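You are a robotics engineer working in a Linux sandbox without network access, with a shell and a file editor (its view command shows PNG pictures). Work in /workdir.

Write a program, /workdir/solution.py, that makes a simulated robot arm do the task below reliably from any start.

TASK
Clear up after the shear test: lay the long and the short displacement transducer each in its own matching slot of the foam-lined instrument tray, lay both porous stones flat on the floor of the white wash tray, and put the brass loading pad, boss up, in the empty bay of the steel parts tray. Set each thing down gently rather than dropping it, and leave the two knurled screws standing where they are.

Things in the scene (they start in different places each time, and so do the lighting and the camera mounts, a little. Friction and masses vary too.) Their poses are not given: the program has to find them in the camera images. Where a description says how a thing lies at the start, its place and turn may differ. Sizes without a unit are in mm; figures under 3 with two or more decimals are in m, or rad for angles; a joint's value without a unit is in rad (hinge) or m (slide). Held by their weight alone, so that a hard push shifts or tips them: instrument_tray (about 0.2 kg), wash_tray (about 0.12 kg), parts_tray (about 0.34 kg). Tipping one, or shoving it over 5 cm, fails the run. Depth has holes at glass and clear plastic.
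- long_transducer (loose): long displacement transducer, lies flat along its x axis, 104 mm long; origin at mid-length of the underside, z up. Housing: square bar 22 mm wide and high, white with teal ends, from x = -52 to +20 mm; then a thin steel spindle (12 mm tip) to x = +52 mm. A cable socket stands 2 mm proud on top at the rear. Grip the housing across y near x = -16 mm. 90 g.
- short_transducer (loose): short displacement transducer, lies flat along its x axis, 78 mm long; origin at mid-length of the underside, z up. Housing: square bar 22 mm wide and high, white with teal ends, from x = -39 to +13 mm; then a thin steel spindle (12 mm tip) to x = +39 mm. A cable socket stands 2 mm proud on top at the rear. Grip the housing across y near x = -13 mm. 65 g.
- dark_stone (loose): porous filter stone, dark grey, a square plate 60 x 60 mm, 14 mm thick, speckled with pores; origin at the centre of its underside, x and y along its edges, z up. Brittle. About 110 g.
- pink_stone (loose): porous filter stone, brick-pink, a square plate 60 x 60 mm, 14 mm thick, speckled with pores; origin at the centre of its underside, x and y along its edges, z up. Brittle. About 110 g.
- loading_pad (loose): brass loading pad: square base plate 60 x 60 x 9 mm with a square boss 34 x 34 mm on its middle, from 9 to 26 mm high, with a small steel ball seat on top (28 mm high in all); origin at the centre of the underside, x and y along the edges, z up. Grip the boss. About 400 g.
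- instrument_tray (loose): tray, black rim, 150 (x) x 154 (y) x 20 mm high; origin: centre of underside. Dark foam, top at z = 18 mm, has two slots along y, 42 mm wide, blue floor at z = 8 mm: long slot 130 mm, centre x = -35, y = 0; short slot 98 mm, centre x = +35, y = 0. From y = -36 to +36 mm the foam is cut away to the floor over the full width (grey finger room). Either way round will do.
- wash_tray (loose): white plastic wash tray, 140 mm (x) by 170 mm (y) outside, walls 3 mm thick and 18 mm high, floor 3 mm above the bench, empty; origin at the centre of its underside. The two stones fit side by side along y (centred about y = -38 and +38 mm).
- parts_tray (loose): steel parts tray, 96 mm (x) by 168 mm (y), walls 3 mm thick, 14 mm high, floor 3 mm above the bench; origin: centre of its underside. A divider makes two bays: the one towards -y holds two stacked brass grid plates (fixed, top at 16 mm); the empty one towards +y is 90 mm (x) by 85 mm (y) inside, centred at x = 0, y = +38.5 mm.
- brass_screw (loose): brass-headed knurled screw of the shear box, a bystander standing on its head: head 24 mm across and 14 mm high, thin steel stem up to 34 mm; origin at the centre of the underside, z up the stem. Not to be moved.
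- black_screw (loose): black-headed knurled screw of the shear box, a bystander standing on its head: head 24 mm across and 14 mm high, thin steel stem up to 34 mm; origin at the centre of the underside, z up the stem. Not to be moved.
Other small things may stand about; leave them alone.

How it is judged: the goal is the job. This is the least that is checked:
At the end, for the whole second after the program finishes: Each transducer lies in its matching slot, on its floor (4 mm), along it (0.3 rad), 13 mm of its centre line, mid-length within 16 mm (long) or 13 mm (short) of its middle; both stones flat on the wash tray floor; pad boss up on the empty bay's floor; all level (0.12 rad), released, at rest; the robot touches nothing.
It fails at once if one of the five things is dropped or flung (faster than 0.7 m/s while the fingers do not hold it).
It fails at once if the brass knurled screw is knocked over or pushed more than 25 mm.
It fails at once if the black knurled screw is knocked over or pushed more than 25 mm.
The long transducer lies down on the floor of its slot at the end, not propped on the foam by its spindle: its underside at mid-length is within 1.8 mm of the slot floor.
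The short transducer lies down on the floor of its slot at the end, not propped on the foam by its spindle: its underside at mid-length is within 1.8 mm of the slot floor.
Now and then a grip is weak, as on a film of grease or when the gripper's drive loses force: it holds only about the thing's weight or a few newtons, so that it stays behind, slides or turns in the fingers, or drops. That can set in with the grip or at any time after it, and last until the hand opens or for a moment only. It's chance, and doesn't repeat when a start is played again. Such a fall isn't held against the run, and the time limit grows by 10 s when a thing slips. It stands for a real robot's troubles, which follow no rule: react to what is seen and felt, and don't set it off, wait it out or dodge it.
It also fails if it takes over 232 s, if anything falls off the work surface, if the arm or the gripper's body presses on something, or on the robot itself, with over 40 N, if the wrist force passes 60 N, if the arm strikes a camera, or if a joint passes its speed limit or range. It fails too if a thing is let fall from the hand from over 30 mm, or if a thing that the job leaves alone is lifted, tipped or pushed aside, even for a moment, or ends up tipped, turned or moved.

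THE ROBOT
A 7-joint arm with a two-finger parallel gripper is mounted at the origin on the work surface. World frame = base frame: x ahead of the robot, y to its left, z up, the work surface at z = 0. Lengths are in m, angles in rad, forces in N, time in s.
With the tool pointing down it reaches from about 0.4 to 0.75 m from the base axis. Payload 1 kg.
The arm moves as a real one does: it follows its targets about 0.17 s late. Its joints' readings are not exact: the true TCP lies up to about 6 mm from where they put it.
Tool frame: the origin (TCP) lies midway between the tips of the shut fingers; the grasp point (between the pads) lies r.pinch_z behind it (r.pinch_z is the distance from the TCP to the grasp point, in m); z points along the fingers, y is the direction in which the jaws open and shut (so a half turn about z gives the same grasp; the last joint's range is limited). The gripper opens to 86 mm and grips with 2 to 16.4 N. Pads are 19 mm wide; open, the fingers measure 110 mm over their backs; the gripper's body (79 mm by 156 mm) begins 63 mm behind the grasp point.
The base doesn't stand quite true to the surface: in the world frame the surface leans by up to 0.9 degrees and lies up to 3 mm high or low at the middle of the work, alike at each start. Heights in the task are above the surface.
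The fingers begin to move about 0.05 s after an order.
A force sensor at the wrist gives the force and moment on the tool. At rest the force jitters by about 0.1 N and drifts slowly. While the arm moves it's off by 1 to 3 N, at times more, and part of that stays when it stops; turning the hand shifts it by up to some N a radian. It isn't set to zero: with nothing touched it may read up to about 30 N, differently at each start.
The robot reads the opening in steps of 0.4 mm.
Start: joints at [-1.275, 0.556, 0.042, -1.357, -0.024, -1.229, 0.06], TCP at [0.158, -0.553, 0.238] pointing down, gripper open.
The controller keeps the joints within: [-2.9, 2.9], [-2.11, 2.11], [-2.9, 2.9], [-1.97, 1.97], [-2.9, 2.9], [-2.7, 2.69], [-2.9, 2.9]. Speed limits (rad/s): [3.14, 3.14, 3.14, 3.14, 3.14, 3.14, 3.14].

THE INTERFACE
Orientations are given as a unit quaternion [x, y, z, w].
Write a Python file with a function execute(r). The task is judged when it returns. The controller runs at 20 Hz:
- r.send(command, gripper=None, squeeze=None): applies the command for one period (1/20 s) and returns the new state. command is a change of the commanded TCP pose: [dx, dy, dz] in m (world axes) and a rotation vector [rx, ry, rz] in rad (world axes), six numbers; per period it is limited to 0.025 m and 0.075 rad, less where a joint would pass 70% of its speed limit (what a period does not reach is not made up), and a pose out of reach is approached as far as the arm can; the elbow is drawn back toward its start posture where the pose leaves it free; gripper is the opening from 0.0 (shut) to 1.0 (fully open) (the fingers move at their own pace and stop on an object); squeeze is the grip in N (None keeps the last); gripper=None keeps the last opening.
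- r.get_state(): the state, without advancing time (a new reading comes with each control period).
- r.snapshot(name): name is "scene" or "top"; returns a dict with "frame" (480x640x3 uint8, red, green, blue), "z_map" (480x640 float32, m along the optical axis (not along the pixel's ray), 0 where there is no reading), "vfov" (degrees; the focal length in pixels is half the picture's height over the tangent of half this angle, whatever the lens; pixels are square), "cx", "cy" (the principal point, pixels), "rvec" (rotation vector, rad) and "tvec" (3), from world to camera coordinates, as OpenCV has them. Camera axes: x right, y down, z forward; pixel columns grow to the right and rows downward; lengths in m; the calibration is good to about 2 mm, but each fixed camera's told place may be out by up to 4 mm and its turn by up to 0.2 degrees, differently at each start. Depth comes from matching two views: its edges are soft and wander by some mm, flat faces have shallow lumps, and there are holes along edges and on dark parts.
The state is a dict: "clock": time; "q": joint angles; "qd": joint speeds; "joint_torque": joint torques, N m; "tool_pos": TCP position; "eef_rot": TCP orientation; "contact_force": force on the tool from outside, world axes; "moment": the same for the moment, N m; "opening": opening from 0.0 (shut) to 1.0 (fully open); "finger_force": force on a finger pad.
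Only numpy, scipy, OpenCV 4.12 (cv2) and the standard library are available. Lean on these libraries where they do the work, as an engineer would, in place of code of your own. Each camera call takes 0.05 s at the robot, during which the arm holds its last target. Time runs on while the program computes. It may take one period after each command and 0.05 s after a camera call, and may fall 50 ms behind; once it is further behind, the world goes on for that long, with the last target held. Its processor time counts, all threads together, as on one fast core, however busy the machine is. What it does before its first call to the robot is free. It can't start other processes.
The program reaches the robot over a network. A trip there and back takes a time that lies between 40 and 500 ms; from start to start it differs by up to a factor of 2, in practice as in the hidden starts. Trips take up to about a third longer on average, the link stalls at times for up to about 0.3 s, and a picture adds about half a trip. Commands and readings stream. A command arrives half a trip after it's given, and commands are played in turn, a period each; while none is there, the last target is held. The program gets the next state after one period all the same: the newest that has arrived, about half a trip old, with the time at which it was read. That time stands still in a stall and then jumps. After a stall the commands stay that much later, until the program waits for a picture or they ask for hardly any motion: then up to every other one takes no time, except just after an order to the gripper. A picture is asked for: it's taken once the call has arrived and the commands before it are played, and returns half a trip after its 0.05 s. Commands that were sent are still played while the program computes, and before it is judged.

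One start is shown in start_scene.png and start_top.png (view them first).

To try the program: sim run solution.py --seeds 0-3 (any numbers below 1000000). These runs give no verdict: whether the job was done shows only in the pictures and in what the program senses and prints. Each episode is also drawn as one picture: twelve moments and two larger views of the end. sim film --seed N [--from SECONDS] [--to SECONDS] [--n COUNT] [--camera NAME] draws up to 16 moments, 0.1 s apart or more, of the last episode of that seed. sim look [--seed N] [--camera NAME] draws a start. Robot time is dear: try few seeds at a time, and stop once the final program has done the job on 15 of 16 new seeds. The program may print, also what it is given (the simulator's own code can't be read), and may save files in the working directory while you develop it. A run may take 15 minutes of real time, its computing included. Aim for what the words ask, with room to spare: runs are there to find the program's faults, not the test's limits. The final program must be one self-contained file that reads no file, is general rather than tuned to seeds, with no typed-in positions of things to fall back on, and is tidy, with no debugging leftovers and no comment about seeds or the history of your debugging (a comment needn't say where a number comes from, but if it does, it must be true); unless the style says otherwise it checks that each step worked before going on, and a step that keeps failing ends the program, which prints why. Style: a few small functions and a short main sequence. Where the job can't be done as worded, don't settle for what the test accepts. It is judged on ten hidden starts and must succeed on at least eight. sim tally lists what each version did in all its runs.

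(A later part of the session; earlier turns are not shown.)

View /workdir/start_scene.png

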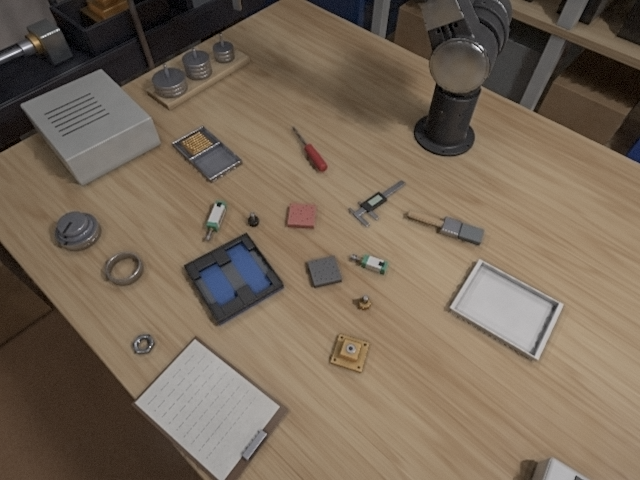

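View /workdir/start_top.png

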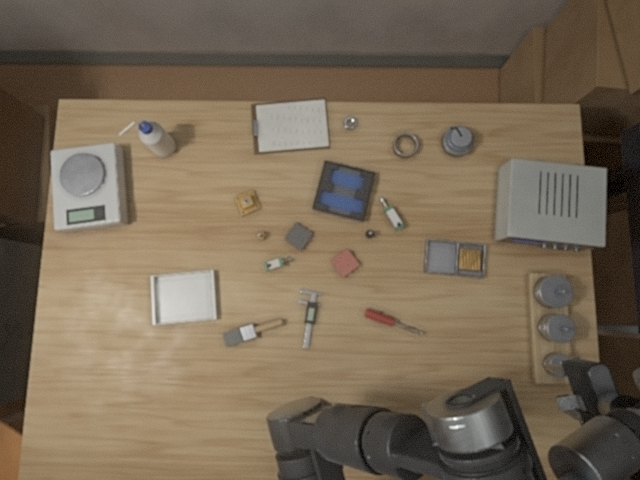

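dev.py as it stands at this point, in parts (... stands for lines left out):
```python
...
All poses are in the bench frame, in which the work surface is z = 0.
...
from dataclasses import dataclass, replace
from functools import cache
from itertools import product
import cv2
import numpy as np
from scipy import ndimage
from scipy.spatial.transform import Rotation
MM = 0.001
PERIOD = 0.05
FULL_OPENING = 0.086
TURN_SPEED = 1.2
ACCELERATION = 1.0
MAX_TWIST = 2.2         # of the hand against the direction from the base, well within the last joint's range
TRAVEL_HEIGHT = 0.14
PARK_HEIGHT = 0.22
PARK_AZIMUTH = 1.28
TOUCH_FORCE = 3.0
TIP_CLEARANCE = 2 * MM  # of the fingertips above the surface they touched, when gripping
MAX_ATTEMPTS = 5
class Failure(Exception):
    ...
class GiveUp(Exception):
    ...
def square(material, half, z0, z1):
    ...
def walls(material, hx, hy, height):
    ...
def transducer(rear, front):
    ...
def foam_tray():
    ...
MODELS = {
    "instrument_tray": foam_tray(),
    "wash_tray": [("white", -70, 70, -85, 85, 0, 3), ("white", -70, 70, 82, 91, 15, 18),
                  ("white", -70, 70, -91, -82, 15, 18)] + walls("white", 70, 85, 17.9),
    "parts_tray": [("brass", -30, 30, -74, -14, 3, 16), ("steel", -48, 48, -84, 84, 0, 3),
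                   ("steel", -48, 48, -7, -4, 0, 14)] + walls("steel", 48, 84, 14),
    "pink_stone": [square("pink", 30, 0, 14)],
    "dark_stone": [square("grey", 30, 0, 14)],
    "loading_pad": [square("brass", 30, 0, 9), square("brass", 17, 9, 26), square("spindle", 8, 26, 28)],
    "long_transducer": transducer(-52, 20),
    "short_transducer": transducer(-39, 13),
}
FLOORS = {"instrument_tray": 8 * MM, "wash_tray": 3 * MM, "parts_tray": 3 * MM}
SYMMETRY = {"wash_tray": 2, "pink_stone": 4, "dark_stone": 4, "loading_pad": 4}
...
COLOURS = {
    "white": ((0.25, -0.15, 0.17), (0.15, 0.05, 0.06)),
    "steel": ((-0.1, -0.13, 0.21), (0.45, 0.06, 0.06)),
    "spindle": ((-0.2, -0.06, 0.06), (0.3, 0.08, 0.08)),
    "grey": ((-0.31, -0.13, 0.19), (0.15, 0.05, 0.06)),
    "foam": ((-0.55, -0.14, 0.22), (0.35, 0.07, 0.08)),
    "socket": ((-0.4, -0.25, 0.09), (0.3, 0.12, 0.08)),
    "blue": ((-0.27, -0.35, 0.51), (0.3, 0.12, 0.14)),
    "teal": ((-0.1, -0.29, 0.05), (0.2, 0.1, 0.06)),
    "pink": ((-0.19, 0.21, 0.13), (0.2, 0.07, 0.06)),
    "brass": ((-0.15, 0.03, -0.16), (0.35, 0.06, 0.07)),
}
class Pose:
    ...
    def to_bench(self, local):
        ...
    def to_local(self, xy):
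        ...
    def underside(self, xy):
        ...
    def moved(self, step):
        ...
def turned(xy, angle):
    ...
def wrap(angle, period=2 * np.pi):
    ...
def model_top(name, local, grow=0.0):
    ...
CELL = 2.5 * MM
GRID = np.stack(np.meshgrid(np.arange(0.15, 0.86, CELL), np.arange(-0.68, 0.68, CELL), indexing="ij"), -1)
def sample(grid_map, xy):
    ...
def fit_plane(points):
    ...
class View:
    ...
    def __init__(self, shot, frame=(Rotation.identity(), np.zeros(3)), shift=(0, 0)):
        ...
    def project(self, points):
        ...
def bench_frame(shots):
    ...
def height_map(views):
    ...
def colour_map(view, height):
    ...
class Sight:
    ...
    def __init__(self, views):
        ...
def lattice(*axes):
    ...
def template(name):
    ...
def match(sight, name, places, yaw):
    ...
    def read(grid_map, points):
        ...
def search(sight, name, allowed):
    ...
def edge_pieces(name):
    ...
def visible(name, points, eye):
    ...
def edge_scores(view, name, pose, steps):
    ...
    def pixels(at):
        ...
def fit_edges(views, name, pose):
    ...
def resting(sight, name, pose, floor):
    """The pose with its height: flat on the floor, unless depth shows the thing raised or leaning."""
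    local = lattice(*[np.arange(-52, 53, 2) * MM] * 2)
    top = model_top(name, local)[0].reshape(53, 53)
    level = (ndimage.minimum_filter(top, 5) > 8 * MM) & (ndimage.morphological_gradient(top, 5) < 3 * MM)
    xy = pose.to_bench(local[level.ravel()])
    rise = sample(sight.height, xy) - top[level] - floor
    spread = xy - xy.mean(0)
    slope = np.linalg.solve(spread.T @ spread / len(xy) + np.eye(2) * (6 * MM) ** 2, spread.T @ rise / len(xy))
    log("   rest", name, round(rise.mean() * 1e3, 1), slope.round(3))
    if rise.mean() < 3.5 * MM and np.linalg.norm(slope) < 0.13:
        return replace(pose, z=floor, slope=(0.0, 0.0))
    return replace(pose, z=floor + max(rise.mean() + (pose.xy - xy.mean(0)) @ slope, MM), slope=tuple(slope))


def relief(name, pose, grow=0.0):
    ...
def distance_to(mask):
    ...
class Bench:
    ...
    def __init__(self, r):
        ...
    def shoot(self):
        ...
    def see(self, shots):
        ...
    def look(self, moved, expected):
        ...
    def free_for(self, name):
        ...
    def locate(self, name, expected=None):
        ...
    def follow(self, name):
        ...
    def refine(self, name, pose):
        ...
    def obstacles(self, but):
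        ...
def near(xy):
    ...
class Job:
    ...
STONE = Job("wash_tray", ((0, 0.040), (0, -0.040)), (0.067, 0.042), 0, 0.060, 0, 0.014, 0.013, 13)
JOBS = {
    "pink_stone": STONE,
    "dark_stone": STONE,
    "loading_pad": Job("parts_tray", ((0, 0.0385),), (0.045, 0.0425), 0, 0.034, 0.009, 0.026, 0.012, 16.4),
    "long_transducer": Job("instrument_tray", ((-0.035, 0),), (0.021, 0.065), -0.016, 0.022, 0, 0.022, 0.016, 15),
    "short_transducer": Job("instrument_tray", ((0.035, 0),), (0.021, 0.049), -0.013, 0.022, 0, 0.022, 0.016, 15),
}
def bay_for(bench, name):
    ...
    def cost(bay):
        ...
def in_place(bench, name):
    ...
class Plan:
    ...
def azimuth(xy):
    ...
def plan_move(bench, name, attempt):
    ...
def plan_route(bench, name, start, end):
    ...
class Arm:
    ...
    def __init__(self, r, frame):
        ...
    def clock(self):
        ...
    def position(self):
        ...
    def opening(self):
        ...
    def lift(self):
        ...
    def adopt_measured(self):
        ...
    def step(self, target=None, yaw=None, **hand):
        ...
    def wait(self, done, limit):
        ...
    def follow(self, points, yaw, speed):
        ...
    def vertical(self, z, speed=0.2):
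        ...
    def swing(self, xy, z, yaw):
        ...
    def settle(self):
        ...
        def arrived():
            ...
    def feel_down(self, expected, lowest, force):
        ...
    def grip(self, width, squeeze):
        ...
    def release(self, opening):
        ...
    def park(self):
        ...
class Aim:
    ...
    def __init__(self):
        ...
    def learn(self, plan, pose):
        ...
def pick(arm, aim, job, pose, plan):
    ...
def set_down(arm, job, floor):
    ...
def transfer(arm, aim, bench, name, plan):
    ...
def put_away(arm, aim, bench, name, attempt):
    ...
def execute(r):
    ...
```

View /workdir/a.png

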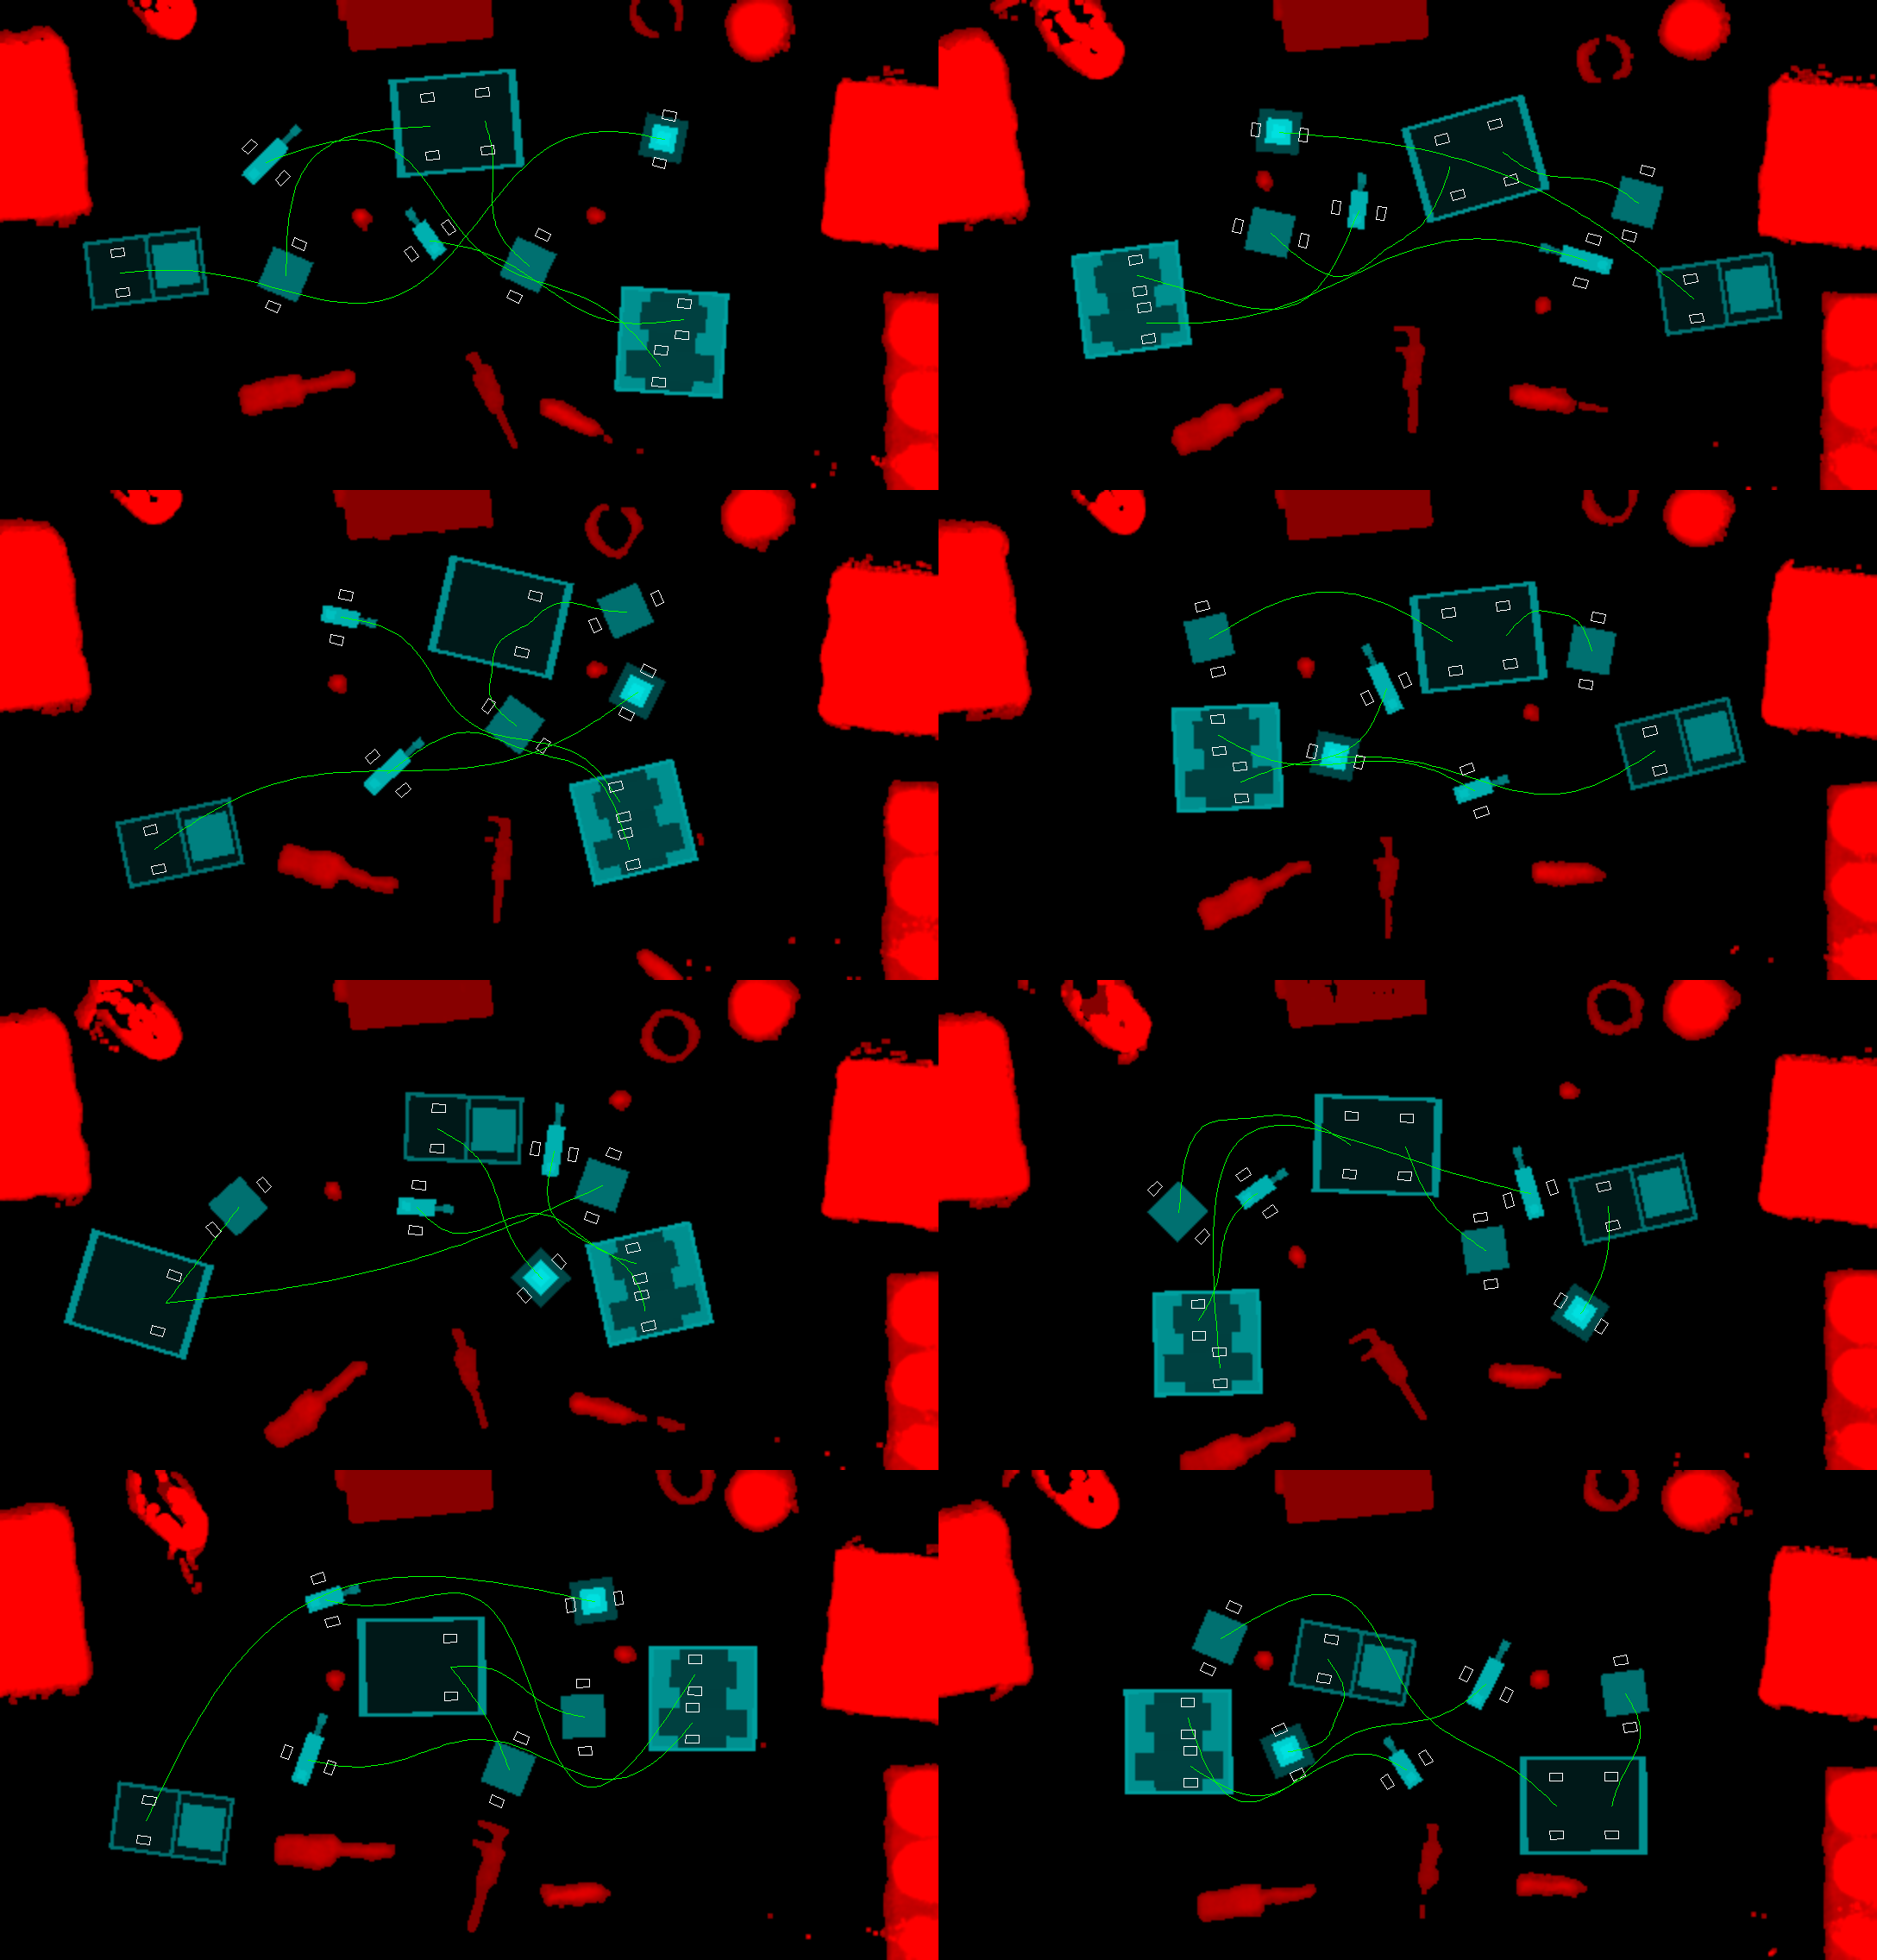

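```bash
cd /workdir; sed -i 's/if rise.mean() < 3.5 \* MM and np.linalg.norm(slope) < 0.13:/if rise.mean() < 3 * MM:/' dev.py; cat dev.py hooks.py > try.py; sim run try.py --seeds 0-2
```

```text
seed 0: ran (165.39 s, 4.08 s of it while the program computed)
  peaks (forces smoothed over 0.04 s; joint_speed as a share of its limit): {'wrist_N': 17.75, 'joint_speed': 0.51}
  printed:
      clear 74.8
    pink_stone t 2.5 pick [0.462 0.267] 1.16 place [0.677 0.057] 1.66 open 0.086 [0. 0.]
      settle short [-0.  -3.5  3. ] [ 0.47  0.71  0.14 -1.78 -0.14 -0.63 -0.48]
      settle short [-0.3 -0.2 -0. ] [ 0.53  0.74  0.05 -1.74 -0.06 -0.65 -0.55]
      touch -2.5 t 15.9
      grip 60.3 13.0
      down -1.1 t 26.7
      miss [0.9 7.5] aim [0. 0.]
      clear 57.1
    dark_stone t 30.5 pick [ 0.475 -0.086] 1.16 place [ 0.687 -0.022] 1.65 open 0.086 [0. 0.]
      settle short [-0.9  3.5  0.3] [-0.02  0.74 -0.16 -1.82  0.21 -0.6  -1.47]
      touch 0.8 t 41.8
      grip 60.3 13.1
      down -1.7 t 49.9
      miss [-3.2 -4.2] aim [ 2.7 -1.2]
      clear 103.8
    loading_pad t 54.1 pick [ 0.658 -0.282] 1.39 place [0.465 0.506] 1.71 open 0.058 [0. 0.]
      settle short [ 0.1 -0.1 -0. ] [-0.47  1.04  0.2  -1.02 -0.18 -1.1  -1.67]
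      touch 0.5 t 64.5
      grip 33.9 17.0
      down -3.6 t 77.9
      miss [ 2.  -9.1] aim [ 0.6 -0.7]
      clear 105.0
    long_transducer t 81.0 pick [0.624 0.294] -0.77 place [ 0.329 -0.277] -1.64 open 0.054 [-0.016  0.   ]
      settle short [-0.1 -0.1 -0. ] [ 0.48  1.01 -0.02 -1.09  0.03 -1.02  1.23]
      settle short [-0.   0.1  0.1] [ 0.45  1.    0.05 -1.11 -0.04 -1.02  1.27]
      touch -1.0 t 97.0
      grip 22.0 15.1
      down -1.8 t 108.2
      miss [ 1.8 -1.1] aim [0.3 0.1]
      clear 66.3
    short_transducer t 111.3 pick [0.511 0.057] 0.62 place [ 0.401 -0.312] 1.47 open 0.054 [-0.013  0.   ]
      settle short [ 0.4  0.2 -0. ] [ 0.08  0.7   0.1  -1.82 -0.1  -0.62 -0.37]
      settle short [-0.4 -0.1  0. ] [ 0.13  0.72  0.03 -1.79 -0.03 -0.63 -0.44]
      touch 0.1 t 126.8
      grip 22.0 15.0
      down -1.3 t 135.7
      miss [0.5 8. ] aim [-0.5  0.1]
      clear 10.4
    short_transducer t 139.6 pick [ 0.402 -0.304] -1.67 place [ 0.405 -0.313] -1.67 open 0.038 [-0.013  0.   ]
      settle short [-0. -0.  0.] [-0.48  0.77 -0.21 -1.72  0.25 -0.68  0.84]
      settle short [ 0. -0.  0.] [-0.51  0.75 -0.16 -1.73  0.19 -0.67  0.89]
      touch 0.4 t 152.2
      grip 22.0 17.3
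      down -2.0 t 159.0
      miss [ 2.2 -0. ] aim [ 0.9 -4.5]
    All five things are in their places.
    /workdir/runs/r_1799227155_211583.pkl
seed 1: ran (184.67 s, 4.67 s of it while the program computed)
  peaks (forces smoothed over 0.04 s; joint_speed as a share of its limit): {'wrist_N': 10.49, 'joint_speed': 0.26}
  printed:
      clear 54.7
    pink_stone t 2.3 pick [0.522 0.198] -0.22 place [ 0.618 -0.061] -1.29 open 0.086 [0. 0.]
      settle short [ -5.4 -14.5   4.4] [ 0.34  0.75  0.07 -1.7  -0.09 -0.67  0.68]
      touch 1.1 t 12.6
      grip 60.3 13.0
      settle short [-0.2 -0.1  0. ] [-0.03  0.91 -0.06 -1.38  0.07 -0.85  1.17]
      down -1.1 t 24.8
      miss [ 2.1 -8. ] aim [0. 0.]
      clear 33.4
    dark_stone t 28.6 pick [ 0.566 -0.334] -1.85 place [ 0.642 -0.138] -1.32 open 0.086 [0. 0.]
      touch 1.8 t 35.8
      grip 60.3 13.1
      down -2.6 t 45.8
      miss [-0.5  0.8] aim [-2.3 -4.2]
      clear 58.1
    loading_pad t 49.5 pick [0.669 0.186] -0.1 place [ 0.427 -0.415] -1.4 open 0.058 [0. 0.]
      settle short [-4.4 -6.2  0.6] [ 0.18  0.95  0.22 -1.2  -0.21 -1.    0.52]
      touch -1.9 t 62.6
      grip 35.0 16.7
      settle short [-0.1 -0.  -0.6] [-0.73  0.86 -0.02 -1.47  0.05 -0.81  0.62]
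      down -0.1 t 76.1
      miss [ 4.9 -4. ] aim [-2.3 -4. ]
      clear 10.9
    pink_stone t 79.2 pick [ 0.623 -0.054] -1.22 place [ 0.627 -0.062] -1.31 open 0.082 [0. 0.]
      touch 1.0 t 88.1
      grip 60.3 13.0
      down -1.8 t 95.7
      miss [-2.1  5.3] aim [-4.2 -5.1]
      clear 8.3
    dark_stone t 99.5 pick [ 0.639 -0.133] -1.23 place [ 0.648 -0.14 ] -1.29 open 0.078 [0. 0.]
      touch 0.2 t 109.1
      grip 60.6 12.9
      down -2.0 t 116.8
      miss [-1.3  9.8] aim [-3.4 -5.2]
      clear 12.6
    dark_stone t 120.5 pick [ 0.649 -0.15 ] -1.24 place [ 0.647 -0.142] -1.29 open 0.082 [0. 0.]
      touch 0.1 t 130.2
      grip 60.3 13.0
      down -2.0 t 137.1
      miss [-1.6 -8.8] aim [-2.8 -5.1]
      clear 12.0
    dark_stone t 140.9 pick [ 0.643 -0.134] -1.24 place [ 0.645 -0.143] -1.32 open 0.082 [0. 0.]
      touch -0.1 t 150.4
      grip 60.3 12.9
      down -2.0 t 158.0
      miss [-0.7  9.9] aim [-2.4 -5.1]
      clear 10.2
    dark_stone t 161.8 pick [ 0.647 -0.152] -1.28 place [ 0.643 -0.144] -1.34 open 0.082 [0. 0.]
      touch 0.1 t 171.3
      grip 60.3 13.0
      down -2.0 t 178.1
      miss [ -1.1 -11.8] aim [-1.9 -5. ]
    Stopped: the dark_stone is still not in place after 5 tries.
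    /workdir/runs/r_1799227188_209418.pkl
seed 2: ran (192.26 s, 4.49 s of it while the program computed)
  peaks (forces smoothed over 0.04 s; joint_speed as a share of its limit): {'wrist_N': 17.24, 'joint_speed': 0.25}
  printed:
      clear 33.1
    pink_stone t 2.4 pick [ 0.683 -0.228] 0.42 place [ 0.665 -0.086] 1.34 open 0.086 [0. 0.]
      settle short [-0.4 -3.7  3. ] [-0.41  1.04  0.25 -1.04 -0.23 -1.08 -0.59]
      touch 1.4 t 12.7
      grip 60.3 13.1
      settle short [ 0.1 -0.   0. ] [-0.19  0.94  0.18 -1.25 -0.17 -0.95 -1.33]
      down -2.3 t 23.7
      miss [-0.1 -0.8] aim [0. 0.]
      clear 27.4
    dark_stone t 27.6 pick [ 0.518 -0.068] 0.95 place [ 0.688 -0.01 ] 1.35 open 0.086 [0. 0.]
      settle short [ 0.1  0.  -0. ] [-0.11  0.74  0.03 -1.76 -0.02 -0.63 -1.02]
      touch -0.4 t 38.8
      grip 60.3 13.0
      down -2.1 t 47.9
      miss [  2.2 -11. ] aim [-0.2  0.4]
      clear 9.5
    dark_stone t 51.9 pick [ 0.683 -0.02 ] 1.35 place [ 0.691 -0.01 ] 1.33 open 0.078 [0. 0.]
      settle short [ 2.7  2.9 -0.4] [-0.08  0.97  0.18 -1.18 -0.16 -0.99 -1.24]
      touch -0.1 t 64.9
      grip 60.3 13.4
      down -2.0 t 71.6
      miss [ 1.6 10.8] aim [-0.6  1.6]
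      clear 11.0
    dark_stone t 75.6 pick [0.692 0.001] 1.31 place [ 0.688 -0.01 ] 1.34 open 0.082 [0. 0.]
      settle short [ 1.8  1.6 -0.2] [-0.05  0.99  0.18 -1.14 -0.17 -1.01 -1.17]
      touch -0.0 t 87.2
      grip 60.6 13.3
      down -2.0 t 93.6
      miss [ 1.2 -8.9] aim [-0.1  1.6]
      clear 58.5
    loading_pad t 97.6 pick [ 0.572 -0.246] 1.12 place [0.34  0.456] 1.78 open 0.058 [0. 0.]
      settle short [ 9.1  8.9 -1.3] [-0.42  0.87  0.11 -1.41 -0.1  -0.86 -1.4 ]
      touch -0.5 t 110.1
      grip 33.9 18.6
      down -2.3 t 121.4
      miss [ -3.1 -10.3] aim [0.2 1.6]
      clear 31.4
    loading_pad t 124.2 pick [0.345 0.446] 1.79 place [0.338 0.456] 1.77 open 0.058 [0. 0.]
      touch -1.0 t 131.8
      grip 33.9 20.7
      down -1.4 t 138.1
      miss [-0.  -2.9] aim [-2.8  0.7]
      clear 91.1
    long_transducer t 140.9 pick [0.45  0.118] -0.83 place [ 0.34  -0.232] -1.33 open 0.054 [-0.016  0.   ]
      touch 1.0 t 151.6
      grip 22.0 18.7
      down -1.3 t 160.5
      miss [-3.4 -4.6] aim [-2.8  0.7]
      clear 43.1
    short_transducer t 163.8 pick [0.675 0.186] -1.77 place [ 0.399 -0.214] -1.29 open 0.054 [-0.013  0.   ]
      settle short [ -9.8 -13.4   0.7] [ 0.26  0.99  0.05 -1.14 -0.05 -1.    2.08]
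      touch 0.0 t 175.8
      grip 22.4 14.9
      down -1.4 t 185.8
      miss [ 6.  -1.9] aim [-2.3  0. ]
    All five things are in their places.
    /workdir/runs/r_1799227198_214945.pkl
seed 0 drawn, picture: /workdir/pics/film_12_0.png
seed 1 drawn, picture: /workdir/pics/film_12_1.png
seed 2 drawn, picture: /workdir/pics/film_12_2.png
3 run
```

```bash
cd /workdir; cat > an.py <<'E'
import sys,pickle
exec(open('dev.py').read())
def record(*a):pass
def log(*a):pass
np.set_printoptions(precision=1,suppress=True,linewidth=200)
REC=pickle.load(open(sys.argv[1],'rb'))
ph=None
for k,v in REC:
    if k=='step':
        if (v[2] is None)!=(ph is None): print('   held',v[2],'tgt',v[0]*1e3,'pos',v[1]*1e3,'t %.1f'%v[3]['clock'],np.round(v[3]['q'],2).tolist())
        ph=v[2]
    if k=='log' and (len(sys.argv)>2 or not v.startswith('   ')): print(v)
shots=[v for k,v in REC if k=='shots'];fr=bench_frame(shots[0]);rows=[]
ms=[v for k,v in REC if k=='miss']
for j in (0,1):
    row=[]
    for sh,m in zip(shots[1:],ms):
        v=View(sh[j],fr);g=np.stack(np.meshgrid(np.linspace(.1,-.1,280),np.linspace(.1,-.1,280),indexing='ij'),-1)+m[0]['place']
        im=cv2.remap(sh[j]['frame'],v.project(np.dstack([g,np.full((280,280),.018)])),None,cv2.INTER_CUBIC);cv2.circle(im,(140,140),2,(255,0,0),-1);row.append(im)
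    rows.append(np.hstack(row))
cv2.imwrite('a.png',np.vstack(rows)[...,::-1])
E
python3 an.py runs/r_*_209418.pkl v
```

View /workdir/a.png

```text
   locate instrument_tray 0.83
   locate wash_tray 0.82
   locate parts_tray 0.8
   locate pink_stone 0.92
   rest pink_stone -1.7 [-0.03   0.021]
   locate dark_stone 0.88
   rest dark_stone -1.3 [-0.024 -0.001]
   locate loading_pad 0.87
   rest loading_pad -1.9 [-0.023 -0.006]
   locate long_transducer 0.85
   rest long_transducer -2.4 [0.05  0.048]
   locate short_transducer 0.82
   rest short_transducer -2.1 [-0.021  0.089]
   locate instrument_tray 0.83
   locate wash_tray 0.84
   locate parts_tray 0.8
   locate pink_stone 0.92
   rest pink_stone -1.8 [-0.014  0.021]
   locate dark_stone 0.88
   rest dark_stone -1.4 [-0.018  0.   ]
   locate loading_pad 0.87
   rest loading_pad -2.2 [ 0.006 -0.118]
   locate long_transducer 0.87
   rest long_transducer -2.3 [0.059 0.073]
   locate short_transducer 0.83
   rest short_transducer -2.0 [0.005 0.152]
  clear 54.7
pink_stone t 2.3 pick [0.522 0.198] -0.22 place [ 0.618 -0.061] -1.29 open 0.086 [0. 0.]
  settle short [ -5.4 -14.5   4.4] [ 0.34  0.75  0.07 -1.7  -0.09 -0.67  0.68]
  touch 1.1 t 12.6
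  grip 60.3 13.0
   held 0.06027540332008416 tgt [522.3 198.3   3.4] pos [520.7 197.8   1.3] t 13.8 [0.4, 0.84, -0.0, -1.64, 0.01, -0.66, 0.62]
  settle short [-0.2 -0.1  0. ] [-0.03  0.91 -0.06 -1.38  0.07 -0.85  1.17]
  down -1.1 t 24.8
   held None tgt [617.7 -61.2   4.9] pos [618.5 -61.4   4.9] t 24.8 [-0.08, 0.92, 0.03, -1.41, -0.02, -0.8, 1.24]
   follow dark_stone 0.88
   rest dark_stone -0.8 [-0.026 -0.02 ]
   follow loading_pad 0.88
   rest loading_pad -1.8 [ 0.004 -0.065]
   follow long_transducer 0.87
   rest long_transducer -2.0 [0.09  0.051]
   follow short_transducer 0.84
   rest short_transducer -2.0 [-0.001  0.012]
   locate pink_stone 0.86
   rest pink_stone -1.8 [0.011 0.002]
  miss [ 2.1 -8. ] aim [0. 0.]
  clear 33.4
dark_stone t 28.6 pick [ 0.566 -0.334] -1.85 place [ 0.642 -0.138] -1.32 open 0.086 [0. 0.]
  touch 1.8 t 35.8
  grip 60.3 13.1
   held 0.06027540332008416 tgt [ 563.3 -338.6    5.3] pos [ 562.1 -337.9    3. ] t 37.0 [-0.55, 0.98, 0.08, -1.28, -0.07, -0.89, 1.39]
  down -2.6 t 45.8
   held None tgt [ 640.  -141.9    5.2] pos [ 640.3 -142.     5.2] t 45.8 [-0.23, 0.97, 0.09, -1.29, -0.08, -0.88, 1.19]
   follow pink_stone 0.87
   rest pink_stone -1.9 [0.031 0.025]
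   follow loading_pad 0.87
   rest loading_pad -2.5 [-0.062 -0.038]
   follow long_transducer 0.87
   rest long_transducer -2.2 [0.095 0.059]
   follow short_transducer 0.83
   rest short_transducer -2.6 [-0.034 -0.023]
   locate dark_stone 0.95
   rest dark_stone -1.0 [0.014 0.005]
  miss [-0.5  0.8] aim [-2.3 -4.2]
  clear 58.1
loading_pad t 49.5 pick [0.669 0.186] -0.1 place [ 0.427 -0.415] -1.4 open 0.058 [0. 0.]
  settle short [-4.4 -6.2  0.6] [ 0.18  0.95  0.22 -1.2  -0.21 -1.    0.52]
  touch -1.9 t 62.6
  grip 35.0 16.7
   held 0.03501026420388122 tgt [666.3 181.6  12.3] pos [667.6 180.1  10.3] t 63.8 [0.24, 1.02, 0.11, -1.14, -0.11, -0.97, 0.47]
  settle short [-0.1 -0.  -0.6] [-0.73  0.86 -0.02 -1.47  0.05 -0.81  0.62]
  down -0.1 t 76.1
   held None tgt [ 424.7 -419.1   14.8] pos [ 425.2 -419.5   14.8] t 76.2 [-0.76, 0.88, 0.02, -1.49, -0.0, -0.77, 0.66]
   follow pink_stone 0.89
   rest pink_stone -1.4 [0.024 0.016]
   follow dark_stone 0.94
   rest dark_stone -0.8 [0.011 0.002]
   follow long_transducer 0.87
   rest long_transducer -2.2 [0.076 0.037]
   follow short_transducer 0.84
   rest short_transducer -2.3 [0.042 0.057]
   locate loading_pad 0.77
   rest loading_pad -0.9 [ 0.017 -0.014]
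  miss [ 4.9 -4. ] aim [-2.3 -4. ]
  clear 10.9
pink_stone t 79.2 pick [ 0.623 -0.054] -1.22 place [ 0.627 -0.062] -1.31 open 0.082 [0. 0.]
  touch 1.0 t 88.1
  grip 60.3 13.0
   held 0.06027540332008416 tgt [618.8 -58.6   7.4] pos [618.2 -58.7   6.8] t 89.4 [-0.09, 0.91, 0.05, -1.42, -0.05, -0.8, 1.2]
  down -1.8 t 95.7
   held None tgt [622.9 -67.    4.4] pos [623.5 -67.3   5.1] t 95.7 [-0.1, 0.93, 0.05, -1.4, -0.04, -0.81, 1.26]
   follow dark_stone 0.94
   rest dark_stone -1.5 [0.018 0.022]
   follow loading_pad 0.78
   rest loading_pad -0.7 [ 0.021 -0.025]
   follow long_transducer 0.87
   rest long_transducer -2.4 [0.06  0.083]
   follow short_transducer 0.84
   rest short_transducer -1.6 [-0.018  0.01 ]
   locate pink_stone 0.91
   rest pink_stone -1.1 [0.047 0.014]
  miss [-2.1  5.3] aim [-4.2 -5.1]
  clear 8.3
dark_stone t 99.5 pick [ 0.639 -0.133] -1.23 place [ 0.648 -0.14 ] -1.29 open 0.078 [0. 0.]
  touch 0.2 t 109.1
  grip 60.6 12.9
   held 0.060636333878887054 tgt [ 635.8 -137.9    7.6] pos [ 634.6 -138.1    6.4] t 110.3 [-0.23, 0.96, 0.08, -1.31, -0.07, -0.87, 1.1]
  down -2.0 t 116.8
   held None tgt [ 644.4 -145.4    4.4] pos [ 645.1 -145.6    5.2] t 116.8 [-0.23, 0.98, 0.08, -1.27, -0.07, -0.89, 1.15]
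   follow pink_stone 0.91
   rest pink_stone -1.3 [0.057 0.03 ]
   follow loading_pad 0.77
   rest loading_pad -0.0 [-0.007 -0.024]
   follow long_transducer 0.88
   rest long_transducer -1.8 [0.048 0.052]
   follow short_transducer 0.84
   rest short_transducer -2.3 [ 0.016 -0.004]
   locate dark_stone 0.9
   rest dark_stone -1.9 [0.033 0.024]
  miss [-1.3  9.8] aim [-3.4 -5.2]
  clear 12.6
dark_stone t 120.5 pick [ 0.649 -0.15 ] -1.24 place [ 0.647 -0.142] -1.29 open 0.082 [0. 0.]
  touch 0.1 t 130.2
  grip 60.3 13.0
   held 0.06027540332008416 tgt [ 646.4 -155.1    7.7] pos [ 645.4 -155.2    6.5] t 131.5 [-0.25, 0.98, 0.09, -1.25, -0.09, -0.91, 1.09]
  down -2.0 t 137.1
   held None tgt [ 643.8 -146.8    4.1] pos [ 644.2 -147.1    5.2] t 137.2 [-0.24, 0.98, 0.08, -1.27, -0.07, -0.89, 1.15]
   follow pink_stone 0.92
   rest pink_stone -1.5 [0.046 0.007]
   follow loading_pad 0.78
   rest loading_pad -1.1 [-0.001 -0.032]
   follow long_transducer 0.88
   rest long_transducer -2.6 [0.077 0.072]
   follow short_transducer 0.84
   rest short_transducer -2.7 [0.037 0.016]
   locate dark_stone 0.93
   rest dark_stone -0.7 [0.006 0.013]
  miss [-1.6 -8.8] aim [-2.8 -5.1]
  clear 12.0
dark_stone t 140.9 pick [ 0.643 -0.134] -1.24 place [ 0.645 -0.143] -1.32 open 0.082 [0. 0.]
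  touch -0.1 t 150.4
  grip 60.3 12.9
   held 0.06027540332008416 tgt [ 640.2 -138.7    7.6] pos [ 638.9 -138.9    6.1] t 151.6 [-0.23, 0.97, 0.09, -1.29, -0.08, -0.88, 1.11]
  down -2.0 t 158.0
   held None tgt [ 642.9 -147.7    4.4] pos [ 643.7 -147.9    5.2] t 158.0 [-0.24, 0.98, 0.08, -1.27, -0.07, -0.89, 1.18]
   follow pink_stone 0.9
   rest pink_stone -1.4 [0.029 0.008]
   follow loading_pad 0.78
   rest loading_pad -0.7 [ 0.01  -0.025]
   follow long_transducer 0.87
   rest long_transducer -3.3 [0.03  0.092]
   follow short_transducer 0.83
   rest short_transducer -2.2 [0.017 0.128]
   locate dark_stone 0.91
   rest dark_stone -1.2 [0.019 0.024]
  miss [-0.7  9.9] aim [-2.4 -5.1]
  clear 10.2
dark_stone t 161.8 pick [ 0.647 -0.152] -1.28 place [ 0.643 -0.144] -1.34 open 0.082 [0. 0.]
  touch 0.1 t 171.3
  grip 60.3 13.0
   held 0.06027540332008416 tgt [ 645.2 -157.4    7.7] pos [ 643.5 -157.5    5.6] t 172.5 [-0.26, 0.98, 0.09, -1.25, -0.08, -0.9, 1.12]
  down -2.0 t 178.1
   held None tgt [ 640.8 -149.3    3.8] pos [ 641.2 -149.3    5.2] t 178.1 [-0.24, 0.97, 0.08, -1.28, -0.07, -0.88, 1.19]
   follow pink_stone 0.91
   rest pink_stone -0.8 [0.046 0.001]
   follow loading_pad 0.77
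   rest loading_pad -0.2 [-0.011 -0.013]
   follow long_transducer 0.87
   rest long_transducer -2.0 [0.036 0.063]
   follow short_transducer 0.84
   rest short_transducer -2.6 [-0.014  0.   ]
   locate dark_stone 0.93
   rest dark_stone -0.9 [-0.001 -0.003]
  miss [ -1.1 -11.8] aim [-1.9 -5. ]
```

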